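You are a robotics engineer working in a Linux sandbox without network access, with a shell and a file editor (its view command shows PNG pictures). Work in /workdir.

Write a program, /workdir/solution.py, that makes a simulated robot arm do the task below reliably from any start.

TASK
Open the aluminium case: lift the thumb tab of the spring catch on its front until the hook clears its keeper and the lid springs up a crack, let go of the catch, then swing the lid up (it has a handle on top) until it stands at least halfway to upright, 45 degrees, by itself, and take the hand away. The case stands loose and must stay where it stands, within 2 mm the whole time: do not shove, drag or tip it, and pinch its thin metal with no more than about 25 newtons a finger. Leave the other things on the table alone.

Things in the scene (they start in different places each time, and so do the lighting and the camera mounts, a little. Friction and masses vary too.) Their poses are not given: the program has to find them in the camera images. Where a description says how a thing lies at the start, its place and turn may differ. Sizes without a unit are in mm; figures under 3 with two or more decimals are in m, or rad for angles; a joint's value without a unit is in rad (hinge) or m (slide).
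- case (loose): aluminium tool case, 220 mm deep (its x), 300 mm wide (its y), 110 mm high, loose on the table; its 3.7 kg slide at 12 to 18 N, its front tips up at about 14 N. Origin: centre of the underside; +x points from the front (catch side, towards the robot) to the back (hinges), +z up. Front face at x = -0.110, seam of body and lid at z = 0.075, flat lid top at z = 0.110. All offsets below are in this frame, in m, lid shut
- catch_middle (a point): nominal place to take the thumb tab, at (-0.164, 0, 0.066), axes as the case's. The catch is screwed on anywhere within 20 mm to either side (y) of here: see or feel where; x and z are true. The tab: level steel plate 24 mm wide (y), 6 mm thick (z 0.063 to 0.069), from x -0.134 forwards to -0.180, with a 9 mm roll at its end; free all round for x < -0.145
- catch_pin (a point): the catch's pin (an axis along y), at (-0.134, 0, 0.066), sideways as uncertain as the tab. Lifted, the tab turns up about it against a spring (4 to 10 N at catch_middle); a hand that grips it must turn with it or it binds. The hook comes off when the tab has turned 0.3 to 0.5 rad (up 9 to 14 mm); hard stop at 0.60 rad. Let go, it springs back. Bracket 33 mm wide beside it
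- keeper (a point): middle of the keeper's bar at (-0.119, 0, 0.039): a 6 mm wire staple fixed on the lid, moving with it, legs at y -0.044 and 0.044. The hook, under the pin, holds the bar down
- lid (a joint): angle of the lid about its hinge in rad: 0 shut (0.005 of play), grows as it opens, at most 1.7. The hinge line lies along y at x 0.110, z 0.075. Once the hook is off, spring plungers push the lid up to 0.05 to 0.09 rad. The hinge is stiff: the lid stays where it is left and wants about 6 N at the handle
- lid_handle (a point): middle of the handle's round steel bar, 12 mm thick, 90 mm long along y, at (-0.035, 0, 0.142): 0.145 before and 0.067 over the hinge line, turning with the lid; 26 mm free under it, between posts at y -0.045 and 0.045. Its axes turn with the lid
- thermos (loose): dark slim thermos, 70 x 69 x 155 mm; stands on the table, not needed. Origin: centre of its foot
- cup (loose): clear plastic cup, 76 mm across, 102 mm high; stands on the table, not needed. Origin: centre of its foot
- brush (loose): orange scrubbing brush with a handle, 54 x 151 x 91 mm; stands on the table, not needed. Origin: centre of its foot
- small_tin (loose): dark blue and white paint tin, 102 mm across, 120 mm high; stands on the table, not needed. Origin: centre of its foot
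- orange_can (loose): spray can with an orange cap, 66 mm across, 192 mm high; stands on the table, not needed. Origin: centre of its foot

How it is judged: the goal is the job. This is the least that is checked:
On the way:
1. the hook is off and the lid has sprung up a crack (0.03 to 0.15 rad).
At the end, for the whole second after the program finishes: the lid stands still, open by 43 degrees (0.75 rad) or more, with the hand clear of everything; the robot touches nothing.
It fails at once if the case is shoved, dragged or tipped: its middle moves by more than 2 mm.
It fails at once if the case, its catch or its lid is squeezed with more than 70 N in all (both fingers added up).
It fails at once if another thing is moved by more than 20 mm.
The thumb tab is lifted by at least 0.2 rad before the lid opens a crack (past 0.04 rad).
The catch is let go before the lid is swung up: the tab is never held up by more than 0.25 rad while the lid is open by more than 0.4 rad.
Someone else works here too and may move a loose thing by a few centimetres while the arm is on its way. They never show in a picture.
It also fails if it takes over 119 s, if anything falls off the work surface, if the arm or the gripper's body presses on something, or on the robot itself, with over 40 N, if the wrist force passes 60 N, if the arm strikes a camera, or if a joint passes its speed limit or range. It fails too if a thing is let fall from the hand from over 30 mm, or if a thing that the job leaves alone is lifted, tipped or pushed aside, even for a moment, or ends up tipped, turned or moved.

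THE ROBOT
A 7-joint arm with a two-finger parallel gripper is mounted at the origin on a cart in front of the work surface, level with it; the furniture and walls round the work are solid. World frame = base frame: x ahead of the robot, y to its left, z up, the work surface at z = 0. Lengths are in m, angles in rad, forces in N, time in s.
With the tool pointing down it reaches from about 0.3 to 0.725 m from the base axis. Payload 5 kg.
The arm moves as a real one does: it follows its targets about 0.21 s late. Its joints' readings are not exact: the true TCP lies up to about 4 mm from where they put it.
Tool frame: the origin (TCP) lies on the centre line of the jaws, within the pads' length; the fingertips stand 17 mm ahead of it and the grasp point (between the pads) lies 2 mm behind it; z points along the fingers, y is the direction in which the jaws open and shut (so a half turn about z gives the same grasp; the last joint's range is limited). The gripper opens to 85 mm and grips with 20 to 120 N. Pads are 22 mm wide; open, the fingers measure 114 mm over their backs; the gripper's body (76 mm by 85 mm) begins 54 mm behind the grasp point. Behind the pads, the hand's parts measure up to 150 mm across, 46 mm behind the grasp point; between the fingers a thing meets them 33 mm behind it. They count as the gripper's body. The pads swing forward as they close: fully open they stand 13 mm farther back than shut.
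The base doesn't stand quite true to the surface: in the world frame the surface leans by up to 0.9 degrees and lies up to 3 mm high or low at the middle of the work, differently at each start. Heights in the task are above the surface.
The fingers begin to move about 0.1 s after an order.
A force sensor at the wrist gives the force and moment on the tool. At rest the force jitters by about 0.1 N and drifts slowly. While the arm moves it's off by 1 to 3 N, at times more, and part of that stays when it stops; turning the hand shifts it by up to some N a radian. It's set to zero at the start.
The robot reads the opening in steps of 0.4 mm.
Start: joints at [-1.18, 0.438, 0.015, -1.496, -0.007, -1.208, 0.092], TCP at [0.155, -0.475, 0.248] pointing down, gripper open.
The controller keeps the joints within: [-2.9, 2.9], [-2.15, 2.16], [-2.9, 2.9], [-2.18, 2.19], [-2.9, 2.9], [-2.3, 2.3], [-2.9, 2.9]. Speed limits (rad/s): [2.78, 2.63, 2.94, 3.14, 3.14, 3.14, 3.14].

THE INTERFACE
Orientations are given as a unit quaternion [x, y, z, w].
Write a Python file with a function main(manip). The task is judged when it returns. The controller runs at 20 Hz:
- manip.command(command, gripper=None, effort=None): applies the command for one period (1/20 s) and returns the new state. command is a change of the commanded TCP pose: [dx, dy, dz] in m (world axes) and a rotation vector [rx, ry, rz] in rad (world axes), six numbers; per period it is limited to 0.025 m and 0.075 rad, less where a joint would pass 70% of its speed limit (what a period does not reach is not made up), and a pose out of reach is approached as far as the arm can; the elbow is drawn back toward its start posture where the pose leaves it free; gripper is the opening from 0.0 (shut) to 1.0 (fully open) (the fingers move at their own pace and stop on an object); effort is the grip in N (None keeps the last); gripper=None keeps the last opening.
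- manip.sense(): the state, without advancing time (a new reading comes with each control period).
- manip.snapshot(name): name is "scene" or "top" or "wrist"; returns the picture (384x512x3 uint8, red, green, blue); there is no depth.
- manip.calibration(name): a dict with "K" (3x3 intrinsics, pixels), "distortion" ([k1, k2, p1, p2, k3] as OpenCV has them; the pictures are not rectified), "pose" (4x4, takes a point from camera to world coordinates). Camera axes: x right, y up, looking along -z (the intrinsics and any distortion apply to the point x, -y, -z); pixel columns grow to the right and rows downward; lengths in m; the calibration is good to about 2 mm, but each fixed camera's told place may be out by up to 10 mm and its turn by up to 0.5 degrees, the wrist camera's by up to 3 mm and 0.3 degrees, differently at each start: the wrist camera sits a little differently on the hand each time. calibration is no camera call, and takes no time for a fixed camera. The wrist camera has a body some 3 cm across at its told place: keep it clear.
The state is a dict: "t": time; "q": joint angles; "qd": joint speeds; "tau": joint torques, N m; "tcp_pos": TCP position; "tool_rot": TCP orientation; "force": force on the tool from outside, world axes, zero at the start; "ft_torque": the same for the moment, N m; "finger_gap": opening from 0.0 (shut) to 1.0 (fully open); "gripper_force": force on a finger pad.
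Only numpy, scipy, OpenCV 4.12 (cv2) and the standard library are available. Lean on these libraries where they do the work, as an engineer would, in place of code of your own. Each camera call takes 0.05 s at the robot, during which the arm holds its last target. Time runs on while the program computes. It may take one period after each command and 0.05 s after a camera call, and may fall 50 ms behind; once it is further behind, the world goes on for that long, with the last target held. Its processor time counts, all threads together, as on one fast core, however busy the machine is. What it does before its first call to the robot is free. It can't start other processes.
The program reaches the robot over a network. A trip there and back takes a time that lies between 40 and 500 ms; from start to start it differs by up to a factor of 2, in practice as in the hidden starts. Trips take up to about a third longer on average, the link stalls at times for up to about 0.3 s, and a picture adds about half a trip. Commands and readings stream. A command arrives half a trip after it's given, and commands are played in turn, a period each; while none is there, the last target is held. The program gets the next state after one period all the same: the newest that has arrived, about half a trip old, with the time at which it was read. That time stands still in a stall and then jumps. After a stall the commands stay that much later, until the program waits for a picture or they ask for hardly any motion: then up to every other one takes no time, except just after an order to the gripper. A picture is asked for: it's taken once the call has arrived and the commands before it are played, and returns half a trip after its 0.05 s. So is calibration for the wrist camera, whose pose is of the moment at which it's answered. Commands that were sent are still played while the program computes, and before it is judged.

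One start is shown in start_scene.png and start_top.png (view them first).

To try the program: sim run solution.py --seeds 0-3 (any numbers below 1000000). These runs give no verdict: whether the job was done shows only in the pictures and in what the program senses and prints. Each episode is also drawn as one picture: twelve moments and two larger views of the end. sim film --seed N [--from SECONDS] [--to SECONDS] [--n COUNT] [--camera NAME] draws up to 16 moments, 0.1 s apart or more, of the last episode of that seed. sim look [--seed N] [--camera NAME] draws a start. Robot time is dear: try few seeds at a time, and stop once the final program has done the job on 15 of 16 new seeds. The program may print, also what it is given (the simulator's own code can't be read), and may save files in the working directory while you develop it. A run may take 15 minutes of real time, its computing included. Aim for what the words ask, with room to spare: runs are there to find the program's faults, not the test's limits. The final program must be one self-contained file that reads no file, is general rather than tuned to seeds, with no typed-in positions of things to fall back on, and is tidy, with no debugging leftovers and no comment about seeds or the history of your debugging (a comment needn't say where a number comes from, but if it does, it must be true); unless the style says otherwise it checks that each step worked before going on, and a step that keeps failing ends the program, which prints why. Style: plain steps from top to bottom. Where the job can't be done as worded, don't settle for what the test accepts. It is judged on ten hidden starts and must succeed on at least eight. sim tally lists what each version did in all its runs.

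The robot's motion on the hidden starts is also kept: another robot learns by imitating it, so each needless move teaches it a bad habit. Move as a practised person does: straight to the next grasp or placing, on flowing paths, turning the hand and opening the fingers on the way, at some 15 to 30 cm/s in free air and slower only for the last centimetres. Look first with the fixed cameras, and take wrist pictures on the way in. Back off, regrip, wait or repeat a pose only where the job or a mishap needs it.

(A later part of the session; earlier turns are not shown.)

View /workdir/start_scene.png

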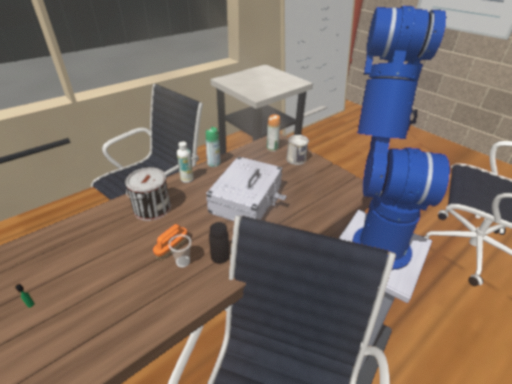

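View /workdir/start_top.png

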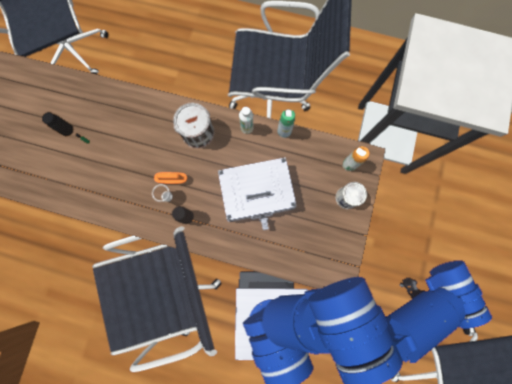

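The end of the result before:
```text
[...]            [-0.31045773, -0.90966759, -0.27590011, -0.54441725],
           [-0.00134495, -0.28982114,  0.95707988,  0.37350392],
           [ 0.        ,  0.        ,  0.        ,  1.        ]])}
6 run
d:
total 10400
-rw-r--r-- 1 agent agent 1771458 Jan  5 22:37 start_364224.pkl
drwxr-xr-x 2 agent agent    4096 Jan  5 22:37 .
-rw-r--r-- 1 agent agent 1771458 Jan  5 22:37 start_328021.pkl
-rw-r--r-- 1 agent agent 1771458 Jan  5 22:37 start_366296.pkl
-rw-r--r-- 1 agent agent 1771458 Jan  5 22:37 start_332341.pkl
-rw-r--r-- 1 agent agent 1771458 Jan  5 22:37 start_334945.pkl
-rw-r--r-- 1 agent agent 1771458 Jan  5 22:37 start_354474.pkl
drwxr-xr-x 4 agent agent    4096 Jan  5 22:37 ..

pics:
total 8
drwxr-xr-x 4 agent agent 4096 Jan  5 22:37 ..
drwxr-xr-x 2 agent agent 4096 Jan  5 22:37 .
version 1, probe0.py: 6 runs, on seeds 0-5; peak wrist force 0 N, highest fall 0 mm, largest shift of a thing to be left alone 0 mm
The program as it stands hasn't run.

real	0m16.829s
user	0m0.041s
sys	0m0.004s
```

```bash
cd /workdir; cat > v.py <<'E'
import pickle,glob,cv2,numpy as np
T=[];S=[]
for f in sorted(glob.glob('d/start_*.pkl')):
    o=pickle.load(open(f,'rb'))
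    T.append(cv2.resize(o['top'][0][100:280,160:380,::-1],None,fx=3,fy=3,interpolation=cv2.INTER_CUBIC))
    S.append(cv2.resize(o['scene'][0][100:280,140:360,::-1],None,fx=3,fy=3,interpolation=cv2.INTER_CUBIC))
cv2.imwrite('d/t.png',np.vstack([np.hstack(T[:3]),np.hstack(T[3:6])]))
cv2.imwrite('d/s.png',np.vstack([np.hstack(S[:3]),np.hstack(S[3:6])]))
cv2.imwrite('d/w.png',cv2.resize(o['wrist'][0][:,:,::-1],None,fx=2,fy=2))
E
python3 v.py; sim look --seed 7 --camera top
```

View /workdir/d/t.png

View /workdir/d/s.png

View /workdir/d/w.png

```text
picture: /workdir/pics/look_1.png
```

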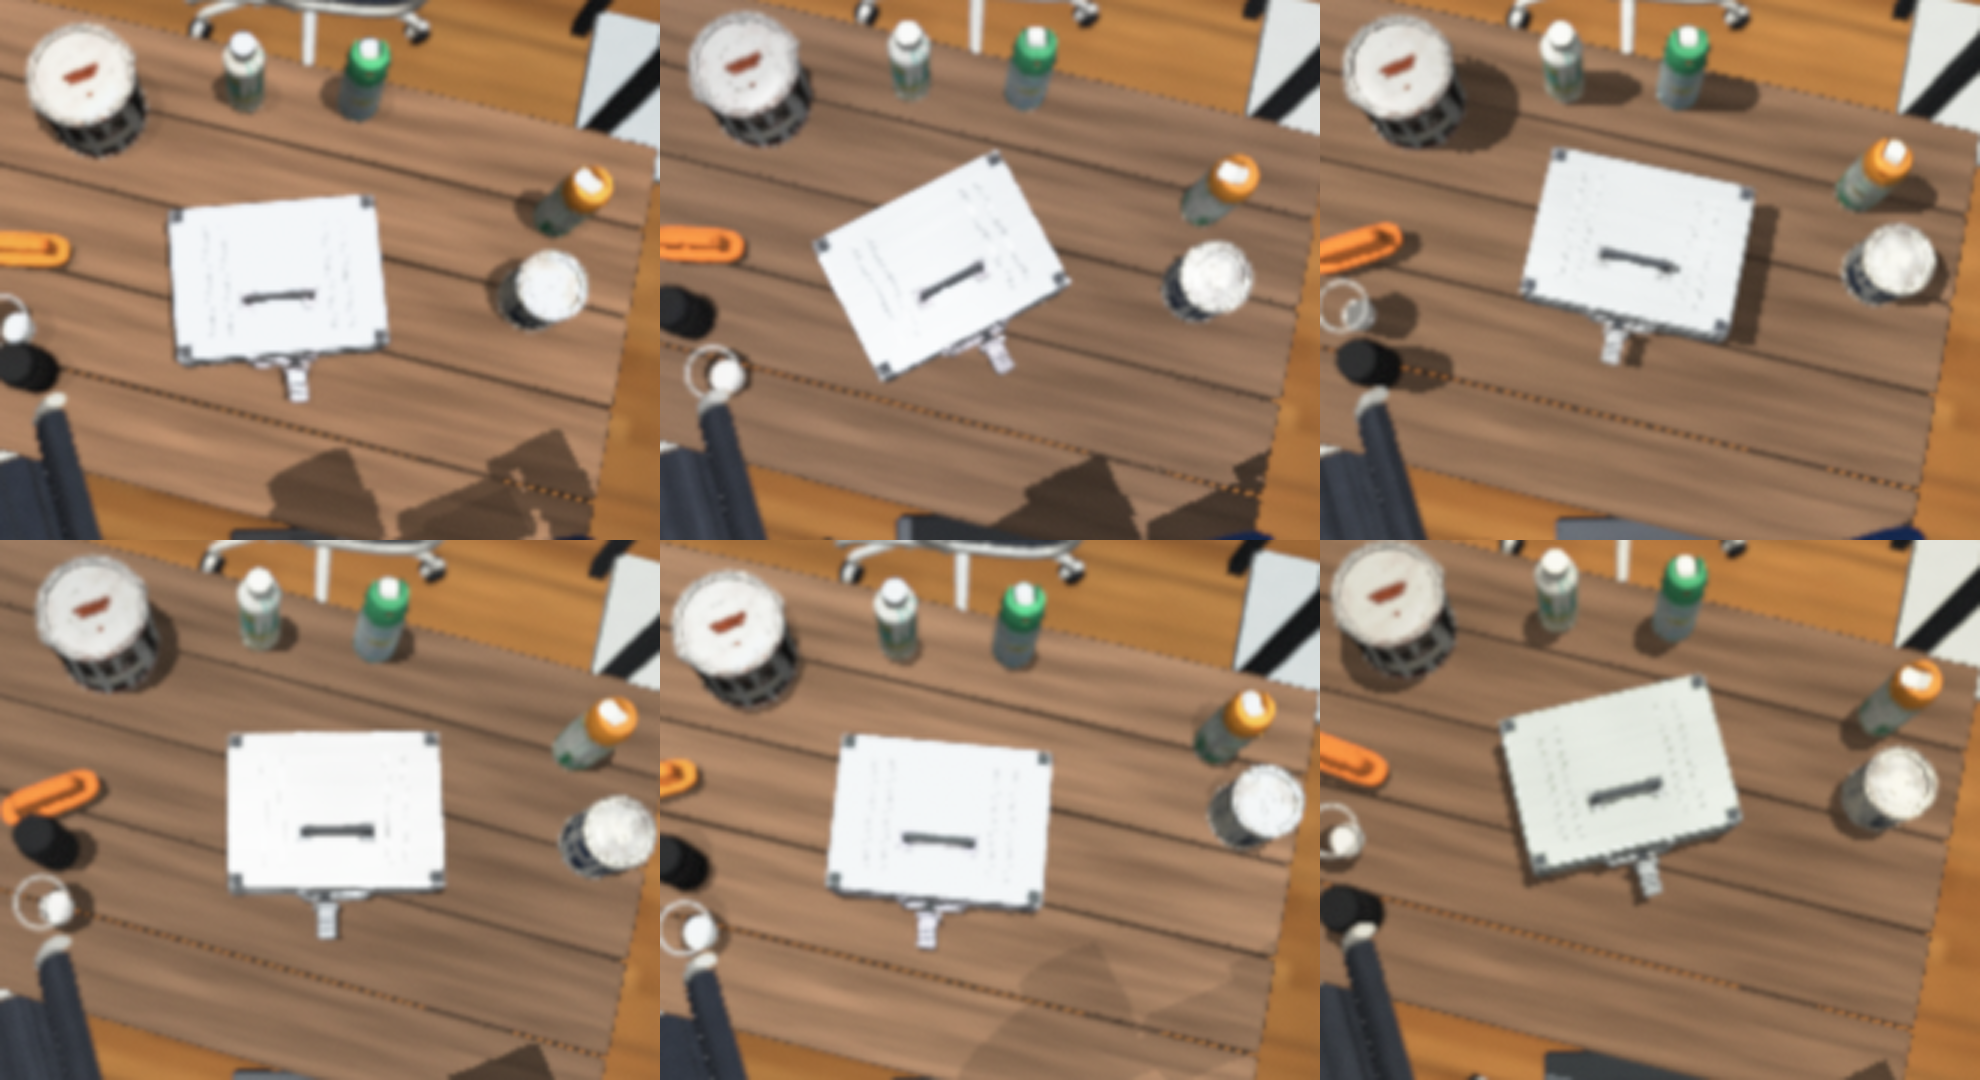

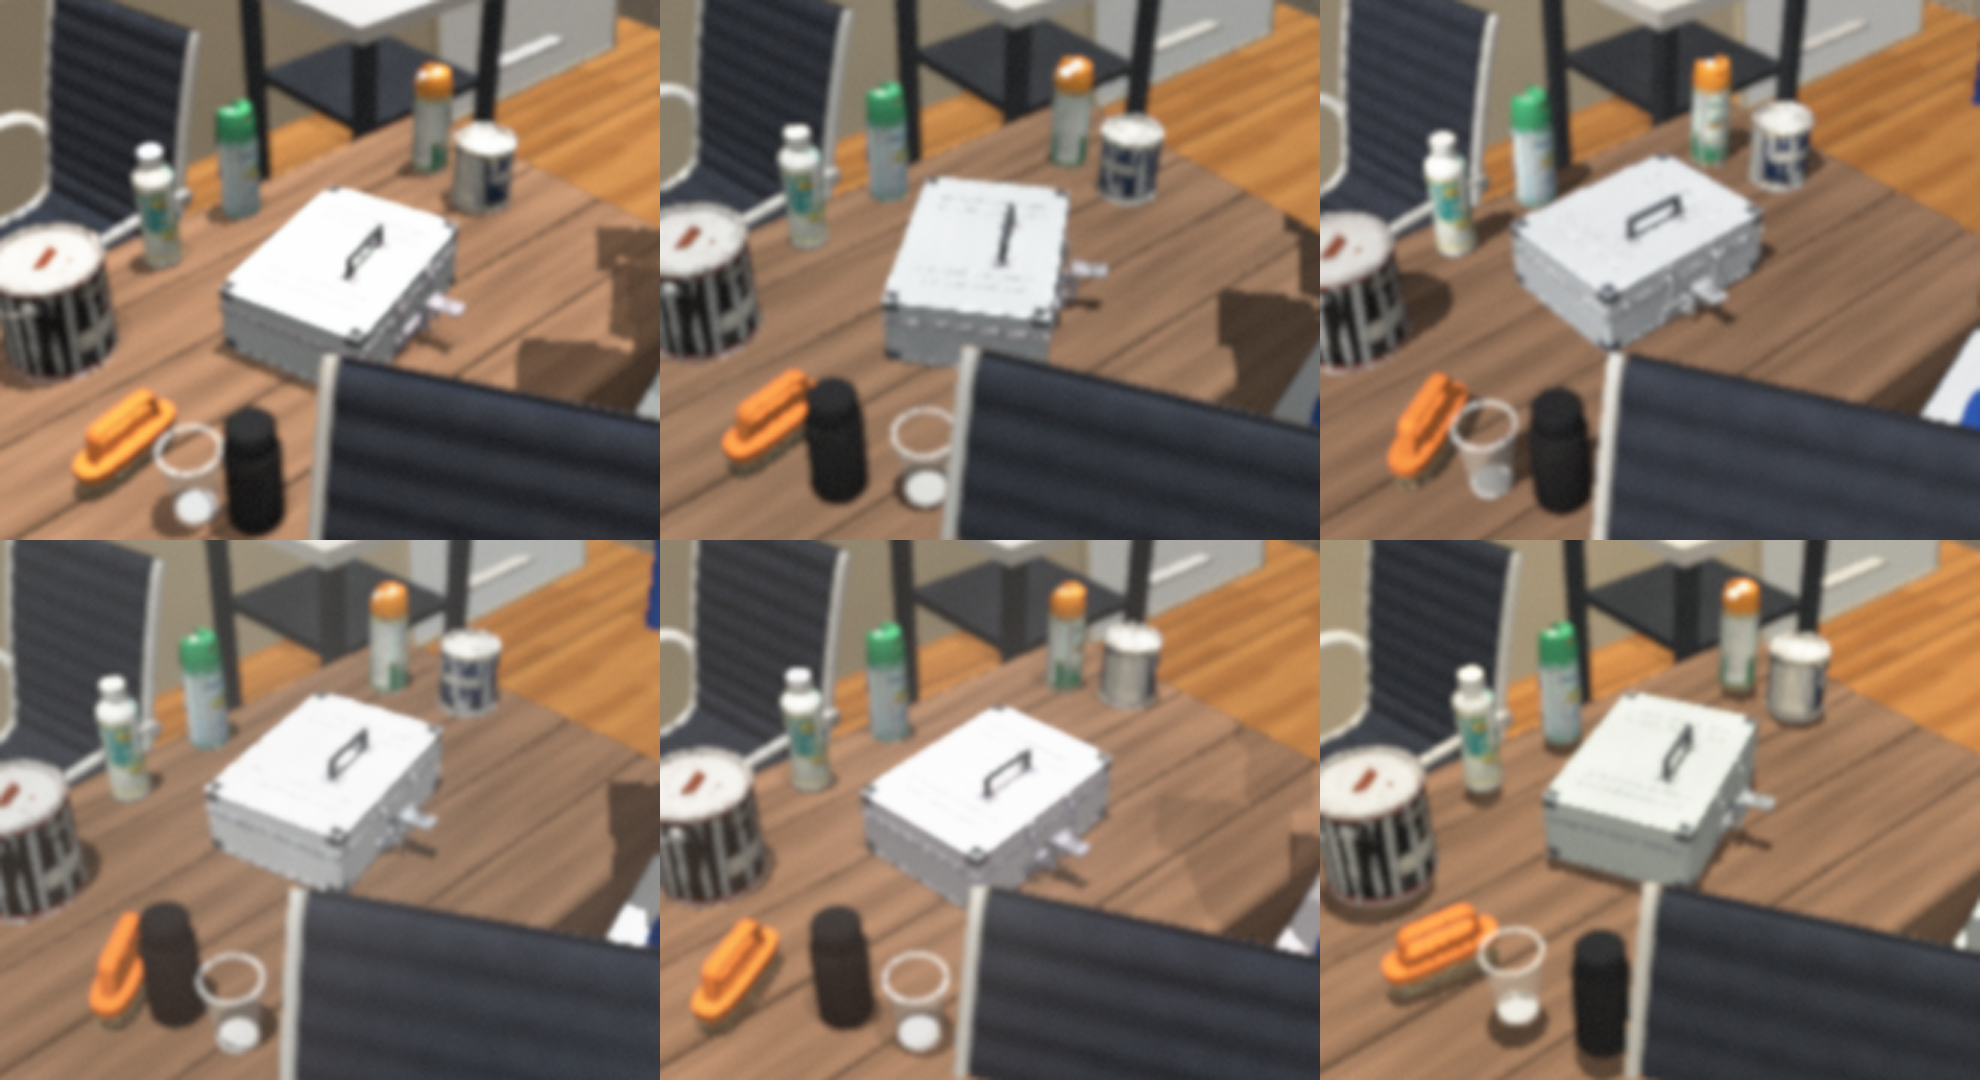

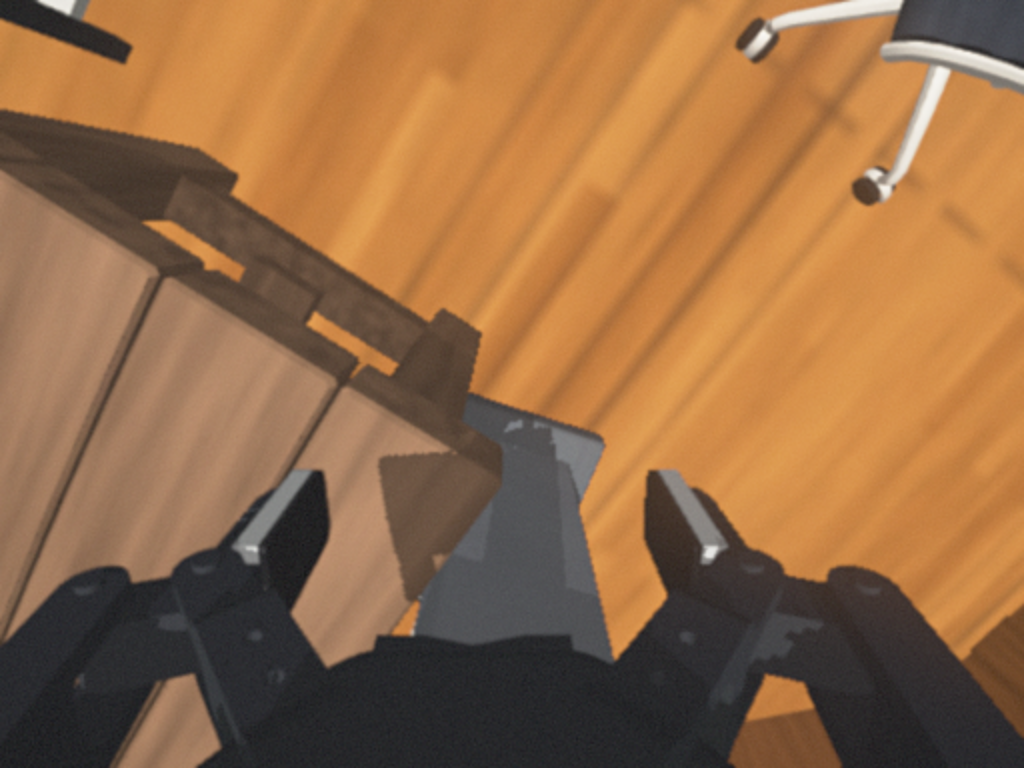

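```bash
cd /workdir; cat > lib0.py <<'E'
import numpy as np, cv2, pickle
from scipy.spatial.transform import Rotation as Rot
def project(cal,P):
    T=cal['pose']; c=(np.asarray(P,float).reshape(-1,3)-T[:3,3])@T[:3,:3]*[1,-1,-1]
    u=c[:,:2]/np.maximum(c[:,2:],1e-3); r2=np.minimum((u**2).sum(1,keepdims=True),4); k=cal['distortion']
    u=u*(1+k[0]*r2+k[1]*r2**2+k[4]*r2**3); K=cal['K']
    return u*[K[0,0],K[1,1]]+K[:2,2]
def coarse(img,cal):
    st=.003
    xs=np.arange(.2,1.0,st); ys=np.arange(-.55,.55,st)
    X,Y=np.meshgrid(xs,ys)
    uv=project(cal,np.c_[X.ravel(),Y.ravel(),np.full(X.size,.11)]).astype(np.float32).reshape(*X.shape,2)
    o=cv2.remap(img,uv,None,cv2.INTER_LINEAR)
    h=cv2.cvtColor(o,cv2.COLOR_RGB2HSV)
    m=((h[...,1]<50)&(h[...,2]>140)).astype(np.uint8)
    m=cv2.morphologyEx(m,cv2.MORPH_OPEN,cv2.getStructuringElement(cv2.MORPH_ELLIPSE,(15,15)))
    best=None
    for c in cv2.findContours(m,cv2.RETR_EXTERNAL,cv2.CHAIN_APPROX_NONE)[0]:
        (cx,cy),(w,hh),a=cv2.minAreaRect(c)
        if w>hh: w,hh,a=hh,w,a+90
        e=abs(w*st-.22)+abs(hh*st-.3)
        if best is None or e<best[0]: best=(e,xs[0]+cx*st,ys[0]+cy*st,np.radians((a+90)%180-90))
    return best
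E
python3 -c "
from lib0 import *
import glob
for f in sorted(glob.glob('d/start_*.pkl')):
    o=pickle.load(open(f,'rb')); print(f,np.round(coarse(*o['top']),3))
"
cat lib0.py > probe1.py; cat >> probe1.py <<'E'
def main(m):
    log=[];pics=[]
    s=m.sense(); cur=[s['tcp_pos'].copy(),Rot.from_quat(s['tool_rot'])]
    top=(m.snapshot('top'),m.calibration('top')); e,cx,cy,yaw=coarse(*top)
    C=Rot.from_euler('z',yaw); W=lambda p:C.apply(p)+[cx,cy,0]
    def ori(az,tilt):
        return C*Rot.from_euler('z',az,degrees=True)*Rot.from_euler('y',-tilt,degrees=True)*Rot.from_matrix([[0,-1,0],[-1,0,0],[0,0,-1]])
    def go(p,R,T,g=None):
        p0,R0=cur; rv=(R*R0.inv()).as_rotvec(); n=int(T*20); u=np.linspace(0,1,n+1); u=u*u*(3-2*u)
        for d in list(np.diff(u))+[0]*10:
            s=m.command(np.r_[(p-p0)*d,rv*d],g); cur[0]=cur[0]+(p-p0)*d; cur[1]=Rot.from_rotvec(rv*d)*cur[1]
            log.append((s,cur[0],cur[1].as_quat()))
        pics.append((m.snapshot('wrist'),m.calibration('wrist'),m.sense()))
        print(np.round(s['q'],2),np.round(s['tcp_pos']-p,4),np.round(s['force'],1))
    go(W([-.2,-.05,.27]),ori(0,15),3)
    go(W([-.22,-.09,.19]),ori(60,45),2,.6)
    go(W([-.20,-.05,.13]),ori(60,45),1)
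    go(W([-.12,0,.27]),ori(0,30),2)
    go(W([.10,0,.28]),ori(0,0),2)
    pickle.dump((top,log,pics),open('/workdir/d/p1.pkl','wb'))
E
sim run probe1.py --seeds 0
python3 -c "
from lib0 import *
top,log,pics=pickle.load(open('d/p1.pkl','rb'))
I=[p[0][:,:,::-1] for p in pics]
cv2.imwrite('d/w.png',cv2.resize(np.vstack([np.hstack(I[:2]),np.hstack(I[2:4])]),None,fx=1.8,fy=1.8,interpolation=cv2.INTER_CUBIC))"
```

View /workdir/d/w.png

```text
d/start_328021.pkl [0.019 0.575 0.075 0.05 ]
d/start_332341.pkl [0.034 0.583 0.069 0.474]
d/start_334945.pkl [ 0.019  0.627  0.019 -0.245]
d/start_354474.pkl [0.032 0.594 0.009 0.   ]
d/start_364224.pkl [ 0.018  0.583  0.067 -0.133]
d/start_366296.pkl [0.009 0.618 0.047 0.219]
seed 0: ran (16.86 s)
  peaks (forces smoothed over 0.04 s; joint_speed as a share of its limit): {'wrist_N': 0.68, 'joint_speed': 0.69}
  printed:
    [-0.15 -0.04  0.16 -2.07  0.01 -0.85  1.57] [-0.002   0.001  -0.0001] [ 0.3  0.1 -0.1]
    [-0.77  0.45 -0.03 -1.93  0.84 -1.18 -0.77] [ 0.0004 -0.0008  0.0003] [-1.  -0.1  0.3]
    [-0.73  0.55  0.05 -2.01  0.94 -0.99 -0.87] [-0.0001 -0.0008  0.0014] [-0.9 -0.1  0.2]
    [ 0.34  0.08 -0.22 -2.11  0.01 -0.41  1.62] [-0.0076  0.0012 -0.0094] [-0.2  0.   0.1]
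    [-0.02  0.9   0.26 -0.58 -0.17 -1.67  1.65] [-0.0069 -0.0036 -0.0111] [ 0.  -0.3  0.3]
seed 0 drawn, picture: /workdir/pics/film_7_0.png
1 run
```

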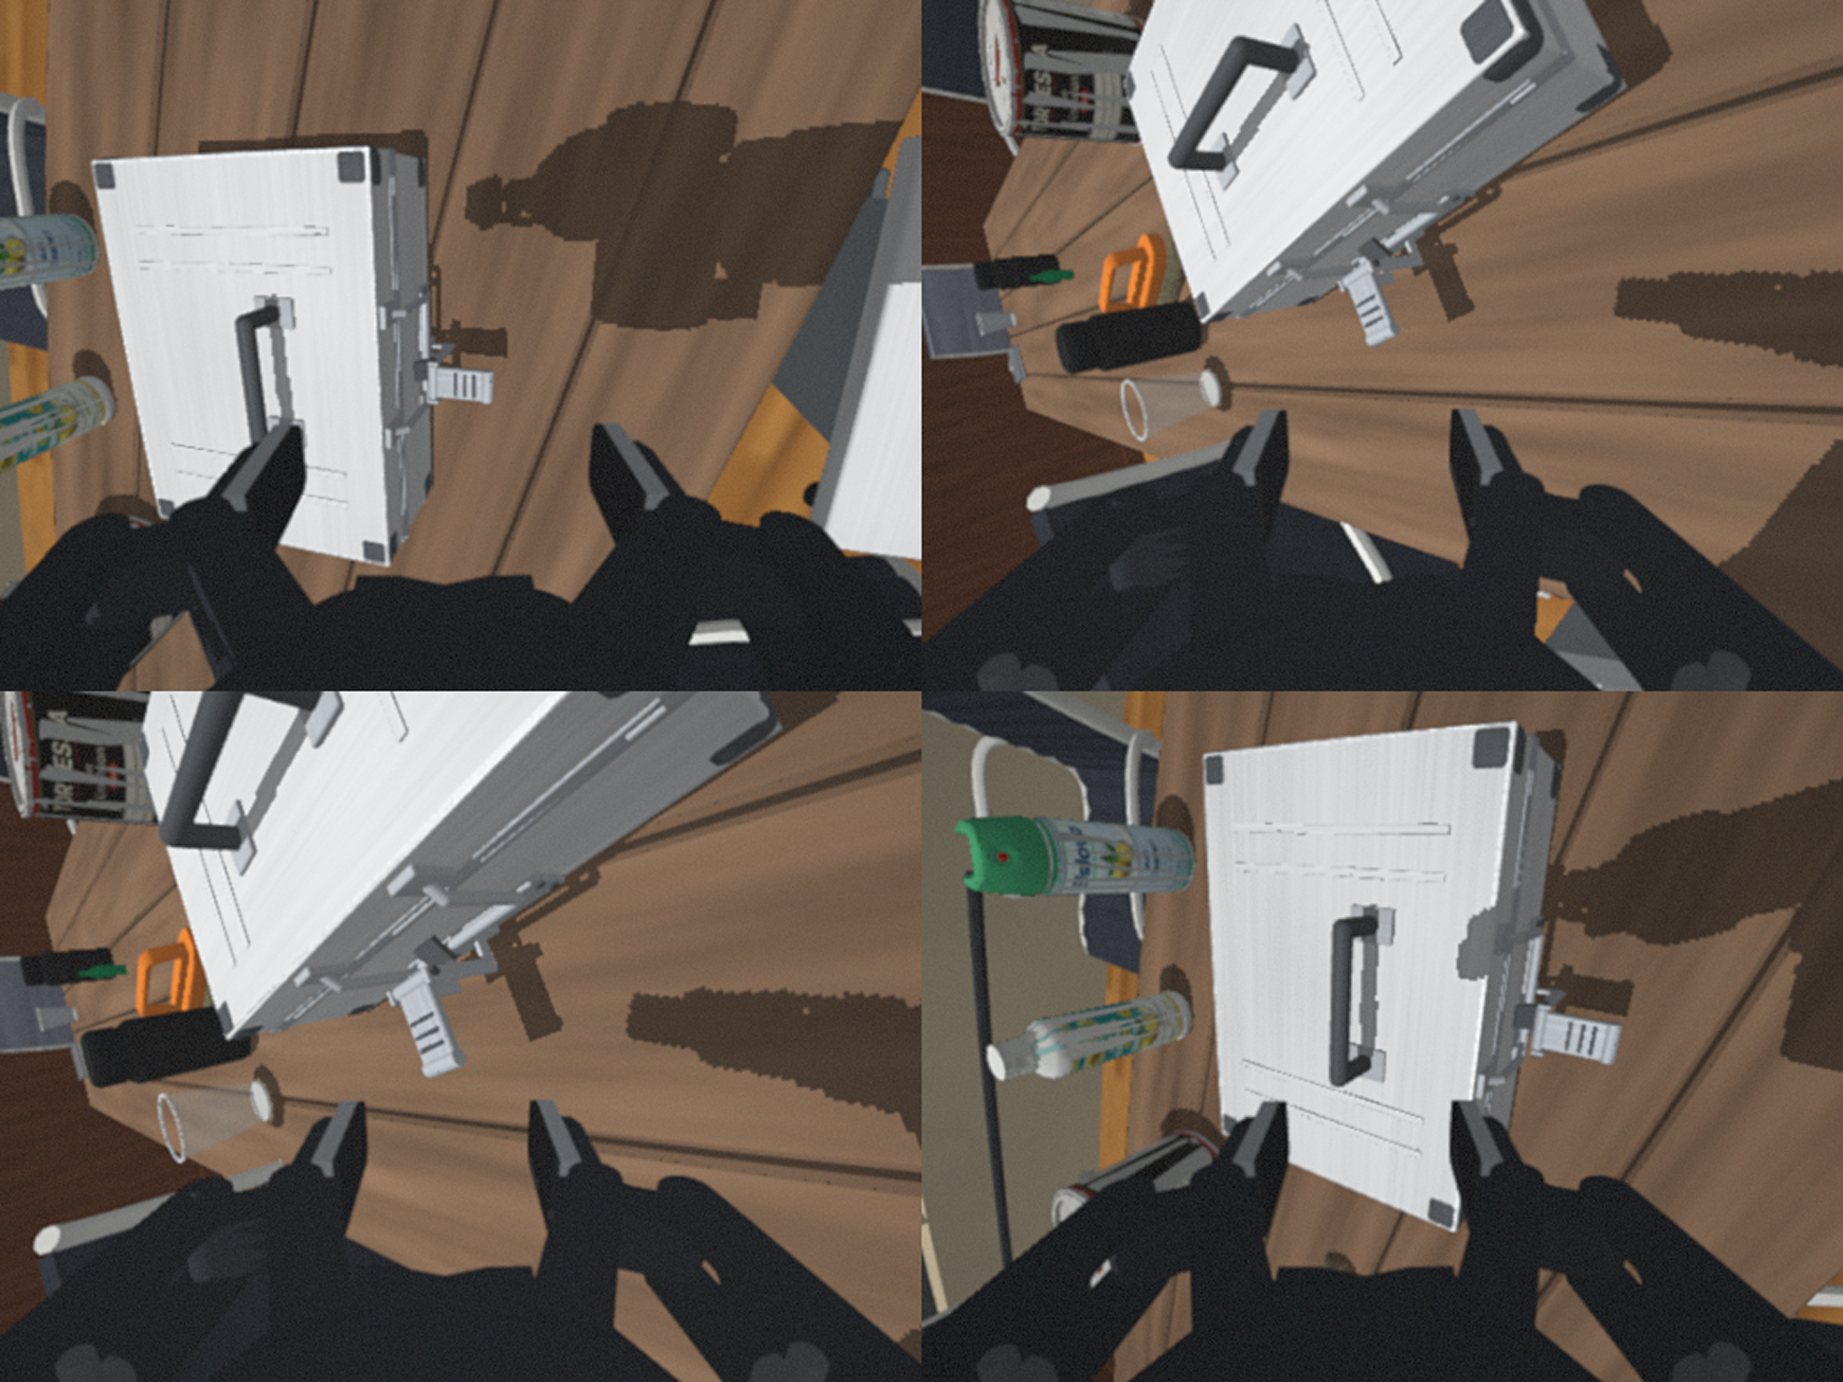

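```bash
cd /workdir; cat > kin.py <<'E'
from lib0 import *
from scipy.optimize import least_squares
import itertools
top,log,pics=pickle.load(open('d/p1.pkl','rb'))
Q=np.array([l[0]['q'] for l in log]);P=np.array([l[0]['tcp_pos'] for l in log]);R=Rot.from_quat([l[0]['tool_rot'] for l in log])
def chain(Q,sg):
    r=Rot.identity(len(Q));o=[]
    for i,a in enumerate('zyzyzyz'):
        r=r*Rot.from_euler(a,Q[:,i]*sg[i]);o.append(r)
    return o
b=min(itertools.product([1,-1],repeat=5),key=lambda s:(lambda d:(d*d[0].inv()).magnitude().mean())(chain(Q,(1,1)+s)[-1].inv()*R))
sg=(1,1)+b;o=chain(Q,sg);print(sg,(o[-1].inv()*R).as_rotvec()[[0,100,200]])
A=np.stack([np.tile([0,0,1.],(len(Q),1))]+[o[i].apply([0,0,1]) for i in (1,3,5)],-1).reshape(-1,4)
x=np.linalg.lstsq(A,P.ravel(),rcond=None)[0];print(x,np.abs(A@x-P.ravel()).max())
for l in log[::3]: print(round(l[0]['t'],2),np.round(l[1],3),np.round((l[0]['tcp_pos']-l[1])*1e3,1),np.round((Rot.from_quat(l[0]['tool_rot'])*Rot.from_quat(l[2]).inv()).magnitude(),3),np.round(l[0]['force'],1),round(l[0]['finger_gap'],2))
for p in pics:
    r=Rot.from_quat(p[2]['tool_rot']);print(r.inv().apply(p[1]['pose'][:3,3]-p[2]['tcp_pos']),(r.inv()*Rot.from_matrix(p[1]['pose'][:3,:3])).as_rotvec(),p[2]['t'])
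E
python3 kin.py
```

View /workdir/pics/film_7_0.png

```text
(1, 1, 1, -1, 1, -1, 1) [[ 5.85596286e-16  9.33139764e-17  3.14112955e+00]
 [-5.23103167e-16  3.48735445e-16  3.14112955e+00]
 [ 1.74367722e-16 -3.92327375e-16  3.14112955e+00]]
[0.33314867 0.37138132 0.34878139 0.30268857] 0.051697371201250064
0.27 [ 0.155 -0.475  0.248] [-0.2 -0.4 -0. ] 0.0 [-0. -0. -0.] 1.0
0.43 [ 0.158 -0.469  0.248] [-3.1 -5.5 -0.3] 0.005 [-0.  0. -0.] 1.0
0.59 [ 0.164 -0.459  0.249] [ -9.  -16.4  -0.8] 0.015 [-0.1  0.1 -0. ] 1.0
0.75 [ 0.173 -0.443  0.249] [-17.  -31.5  -1.5] 0.028 [-0.6 -0.9  0.3] 1.0
0.9 [ 0.184 -0.423  0.25 ] [-22.  -42.4  -2.8] 0.04 [-0.5 -0.6 -0.4] 1.0
1.05 [ 0.197 -0.399  0.252] [-28.3 -52.9  -2.2] 0.051 [-0.2  0.   0.3] 1.0
1.2 [ 0.212 -0.372  0.253] [-34.5 -63.9  -2.3] 0.06 [ 0.5  0.4 -0.3] 1.0
1.34 [ 0.228 -0.343  0.255] [-39.7 -73.3  -3.2] 0.069 [-0.6  0.3 -1.1] 1.0
1.49 [ 0.245 -0.312  0.256] [-43.3 -80.1  -3.4] 0.075 [0.3 0.4 0.2] 1.0
1.63 [ 0.263 -0.279  0.258] [-46.8 -86.6  -3.6] 0.081 [ 0.2 -0.1  0.9] 1.0
1.8 [ 0.281 -0.247  0.259] [-46.9 -86.5  -3.5] 0.08 [-0.6  0.5 -0.3] 1.0
1.94 [ 0.299 -0.215  0.261] [-50.1 -90.3  -3.5] 0.08 [ 1.3 -0.2 -0.3] 1.0
2.1 [ 0.316 -0.183  0.263] [-50.8 -89.3  -3.2] 0.073 [-0.3 -0.1  0.8] 1.0
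2.25 [ 0.332 -0.153  0.264] [-48.8 -86.9  -3.1] 0.071 [ 0.7 -0.1  0.8] 1.0
2.4 [ 0.348 -0.125  0.266] [-46.1 -82.8  -2.9] 0.067 [ 0.2 -0.3 -0.6] 1.0
2.55 [ 0.361 -0.1    0.267] [-42.2 -76.   -2.7] 0.058 [-0.  -0.   0.1] 1.0
2.7 [ 0.373 -0.079  0.268] [-37.8 -67.8  -2.4] 0.051 [ 0.1  0.7 -0.7] 1.0
2.84 [ 0.383 -0.062  0.269] [-33.5 -59.8  -2. ] 0.044 [ 0.2 -0.2  0.3] 1.0
3.0 [ 0.39  -0.049  0.27 ] [-26.7 -47.2  -1.4] 0.033 [-0.3 -1.2  0.5] 1.0
3.15 [ 0.394 -0.042  0.27 ] [-19.7 -34.1  -0.8] 0.022 [ 0.6  0.1 -0.1] 1.0
3.3 [ 0.394 -0.04   0.27 ] [-11.8 -19.6   0.5] 0.009 [ 0.5 -0.3 -0.1] 1.0
3.45 [ 0.394 -0.04   0.27 ] [-6.2 -8.2  2. ] 0.004 [0.1 0.1 0.5] 1.0
3.6 [ 0.394 -0.04   0.27 ] [-3.4 -0.4  1.7] 0.004 [ 0.1  0.4 -0.2] 1.0
3.75 [ 0.394 -0.04   0.27 ] [-2.   1.  -0.1] 0.004 [ 0.3  0.1 -0.1] 1.0
4.44 [ 0.394 -0.041  0.269] [0.4 0.3 1.8] 0.019 [ 0.3 -0.   0.1] 1.0
4.59 [ 0.393 -0.043  0.265] [1.2 2.  5.4] 0.071 [ 0.5  0.1 -0.1] 0.99
4.72 [ 0.392 -0.046  0.26 ] [ 3.3  3.5 10.9] 0.14 [ 0.5 -0.3  0.3] 0.79
4.89 [ 0.39  -0.049  0.253] [ 6.8  6.3 17.1] 0.2 [ 0.3 -0.   0.4] 0.6
5.04 [ 0.388 -0.053  0.245] [ 9.1  9.5 22.2] 0.251 [ 0.2 -0.3  0. ] 0.6
5.19 [ 0.386 -0.058  0.236] [ 9.1 13.4 24.6] 0.287 [-0.2 -0.8  0.1] 0.6
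5.34 [ 0.384 -0.062  0.227] [ 8.3 14.2 25.8] 0.314 [-0.1  0.3  0.6] 0.6
5.49 [ 0.382 -0.066  0.218] [ 7.3 12.5 24.4] 0.331 [-0.3 -0.5  1.1] 0.6
5.63 [ 0.379 -0.071  0.21 ] [ 4.9 12.2 22.7] 0.339 [-1.   0.6  0.4] 0.6
5.79 [ 0.378 -0.074  0.203] [ 4.3  9.8 20.2] 0.316 [-0.  -0.6  1. ] 0.6
5.94 [ 0.376 -0.077  0.196] [ 2.3  4.6 17. ] 0.291 [ 0.2 -0.1  0.9] 0.6
6.09 [ 0.375 -0.079  0.192] [ 1.6  2.1 12.9] 0.241 [-0.3  0.4  0.4] 0.6
6.24 [ 0.375 -0.08   0.19 ] [1.  0.2 7.9] 0.173 [-1.2 -0.3  0.6] 0.6
6.4 [ 0.375 -0.081  0.19 ] [ 0.2 -2.2  2.6] 0.096 [-0.9 -0.1 -0.1] 0.6
6.54 [ 0.375 -0.081  0.19 ] [ 0.7 -3.3 -0.2] 0.05 [-1.1 -0.8  0.2] 0.6
6.69 [ 0.375 -0.081  0.19 ] [ 0.4 -1.6 -0.4] 0.021 [-0.3 -0.1  0.5] 0.6
7.37 [ 0.375 -0.08   0.19 ] [ 0.5 -1.1  1.1] 0.004 [-0.9 -0.   0.3] 0.6
7.53 [ 0.377 -0.076  0.184] [-1.4 -5.   6.9] 0.003 [-0.8 -0.1  0.4] 0.6
7.67 [ 0.38  -0.069  0.173] [ -4.8 -11.9  17.6] 0.003 [-1.  -0.1  0.3] 0.6
7.83 [ 0.385 -0.061  0.16 ] [ -9.8 -18.3  28.9] 0.002 [-0.8  0.1  0.5] 0.6
7.97 [ 0.389 -0.052  0.147] [-11.2 -23.5  33.6] 0.007 [-1.4 -0.5  0.6] 0.6
8.12 [ 0.392 -0.045  0.136] [-10.8 -22.2  32. ] 0.005 [-1.4 -0.2  0.9] 0.6
8.27 [ 0.394 -0.041  0.13 ] [ -8.5 -17.   25.9] 0.003 [-0.5 -0.1  0.3] 0.6
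8.43 [ 0.395 -0.041  0.13 ] [-4.5 -8.9 14.3] 0.002 [-0.9 -0.3  0.7] 0.6
8.58 [ 0.395 -0.041  0.13 ] [-1.7 -2.9  5.3] 0.003 [-0.7  0.  -0.1] 0.6
8.72 [ 0.395 -0.041  0.13 ] [-0.6 -0.8  1.9] 0.003 [-0.5 -0.1  0.5] 0.6
9.41 [ 0.395 -0.04   0.13 ] [-0.1 -0.3  0.3] 0.002 [-0.9 -0.1  0.6] 0.6
9.57 [ 0.397 -0.039  0.134] [-2.3 -1.5 -3.5] 0.027 [-0.8 -0.2  0.4] 0.6
9.72 [ 0.401 -0.036  0.141] [ -6.5  -4.2 -10.9] 0.084 [-0.9 -0.2  0.4] 0.6
9.88 [ 0.407 -0.033  0.152] [-12.1  -6.6 -22. ] 0.156 [-1.1 -0.2  0.3] 0.6
10.02 [ 0.414 -0.028  0.165] [-16.9  -7.1 -31.7] 0.229 [-1.1  0.5 -0.7] 0.6
10.18 [ 0.423 -0.023  0.179] [-20.  -10.7 -36.6] 0.278 [-1.1  0.4  0.4] 0.6
10.32 [ 0.432 -0.017  0.195] [-23.  -13.2 -41.8] 0.315 [-0.2 -0.4  0.1] 0.6
10.46 [ 0.44  -0.012  0.21 ] [-25.8 -15.  -46.8] 0.349 [-0.5  0.1 -0.4] 0.6
10.62 [ 0.449 -0.006  0.226] [-25.1 -15.2 -46.4] 0.34 [ 0.1 -1.   0.3] 0.6
10.77 [ 0.457 -0.001  0.24 ] [-25.4 -15.2 -46.4] 0.334 [-1.2 -0.8  0.9] 0.6
10.93 [0.464 0.003 0.252] [-25.1 -13.3 -43.3] 0.31 [ 0.3 -0.9  0. ] 0.6
11.07 [0.47  0.006 0.261] [-25.  -11.2 -40.7] 0.289 [-0.   0.2 -0.3] 0.6
11.22 [0.473 0.009 0.268] [-24.3  -9.7 -37.6] 0.253 [-0.   0.4  0.4] 0.6
11.37 [0.475 0.009 0.27 ] [-22.5  -7.2 -32.5] 0.199 [-0.2 -0.4  0.2] 0.6
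11.52 [0.475 0.009 0.27 ] [-17.7  -3.1 -23.8] 0.137 [-0.1 -0.2 -0.4] 0.6
11.65 [0.475 0.009 0.27 ] [-11.8  -0.1 -15.4] 0.1 [ 0.6 -0.   1.2] 0.6
11.81 [0.475 0.009 0.27 ] [ -7.8   1.6 -10.1] 0.079 [ 0.1 -0.1  0.5] 0.6
12.54 [0.476 0.009 0.27 ] [-7.6 -3.7 -9.1] 0.062 [0.2 0.1 0.3] 0.6
12.68 [0.484 0.009 0.27 ] [-15.5  -3.8  -9.4] 0.068 [0.2 0.1 0.3] 0.6
12.83 [0.497 0.009 0.271] [-28.5  -3.7  -9.9] 0.086 [-0.2  0.1  0.4] 0.6
12.99 [0.515 0.009 0.272] [-42.3  -4.8 -10. ] 0.11 [-0.2 -0.5  0.3] 0.6
13.14 [0.536 0.009 0.273] [-53.3  -6.3 -10.2] 0.132 [ 0.1 -0.7  0.5] 0.6
13.29 [0.56  0.009 0.274] [-61.8  -6.2 -10.6] 0.151 [ 0.2 -0.  -0.5] 0.6
13.43 [0.585 0.009 0.275] [-69.7  -6.5 -10.7] 0.168 [0.3 0.7 1. ] 0.6
13.59 [0.609 0.009 0.276] [-70.   -6.5 -10.6] 0.169 [ 0.2 -0.1 -0.5] 0.6
13.74 [0.633 0.009 0.277] [-69.8  -4.7 -10.9] 0.17 [-0.8  0.5  0.5] 0.6
13.89 [0.654 0.009 0.278] [-66.5  -4.3 -10.7] 0.163 [-0.1 -0.5 -0.1] 0.6
14.04 [0.672 0.009 0.279] [-60.1  -4.  -10.5] 0.15 [0.1 0.6 0.3] 0.6
14.19 [0.685 0.009 0.28 ] [-50.8  -3.8 -10.2] 0.131 [0.1 0.1 0. ] 0.6
14.34 [0.693 0.009 0.28 ] [-38.6  -3.6  -9.9] 0.107 [0.4 0.1 0.4] 0.6
14.49 [0.695 0.009 0.28 ] [-23.7  -3.4  -9.8] 0.082 [0.4 0.3 0.5] 0.6
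14.64 [0.695 0.009 0.28 ] [-12.3  -3.  -10.6] 0.069 [ 0.5 -0.2  0. ] 0.6
14.78 [0.695 0.009 0.28 ] [ -7.1  -2.5 -12.2] 0.066 [0.5 0.1 0.2] 0.6
14.94 [0.695 0.009 0.28 ] [ -6.9  -3.6 -11.1] 0.062 [ 0.  -0.3  0.3] 0.6
[ 0.07191264  0.00317027 -0.12581981] [2.06469522 2.06476946 0.30580358] 4.2917
[ 0.071913    0.00317146 -0.12581946] [2.06469327 2.06477043 0.3057968 ] 7.325
[ 0.07191256  0.00316944 -0.12581867] [2.06469521 2.06477002 0.30580023] 9.3667
[ 0.07191487  0.0031664  -0.12582352] [2.06470229 2.06476722 0.30578176] 12.4417
[ 0.07190907  0.00317322 -0.12581747] [2.06468928 2.06474397 0.30581912] 15.4667
```

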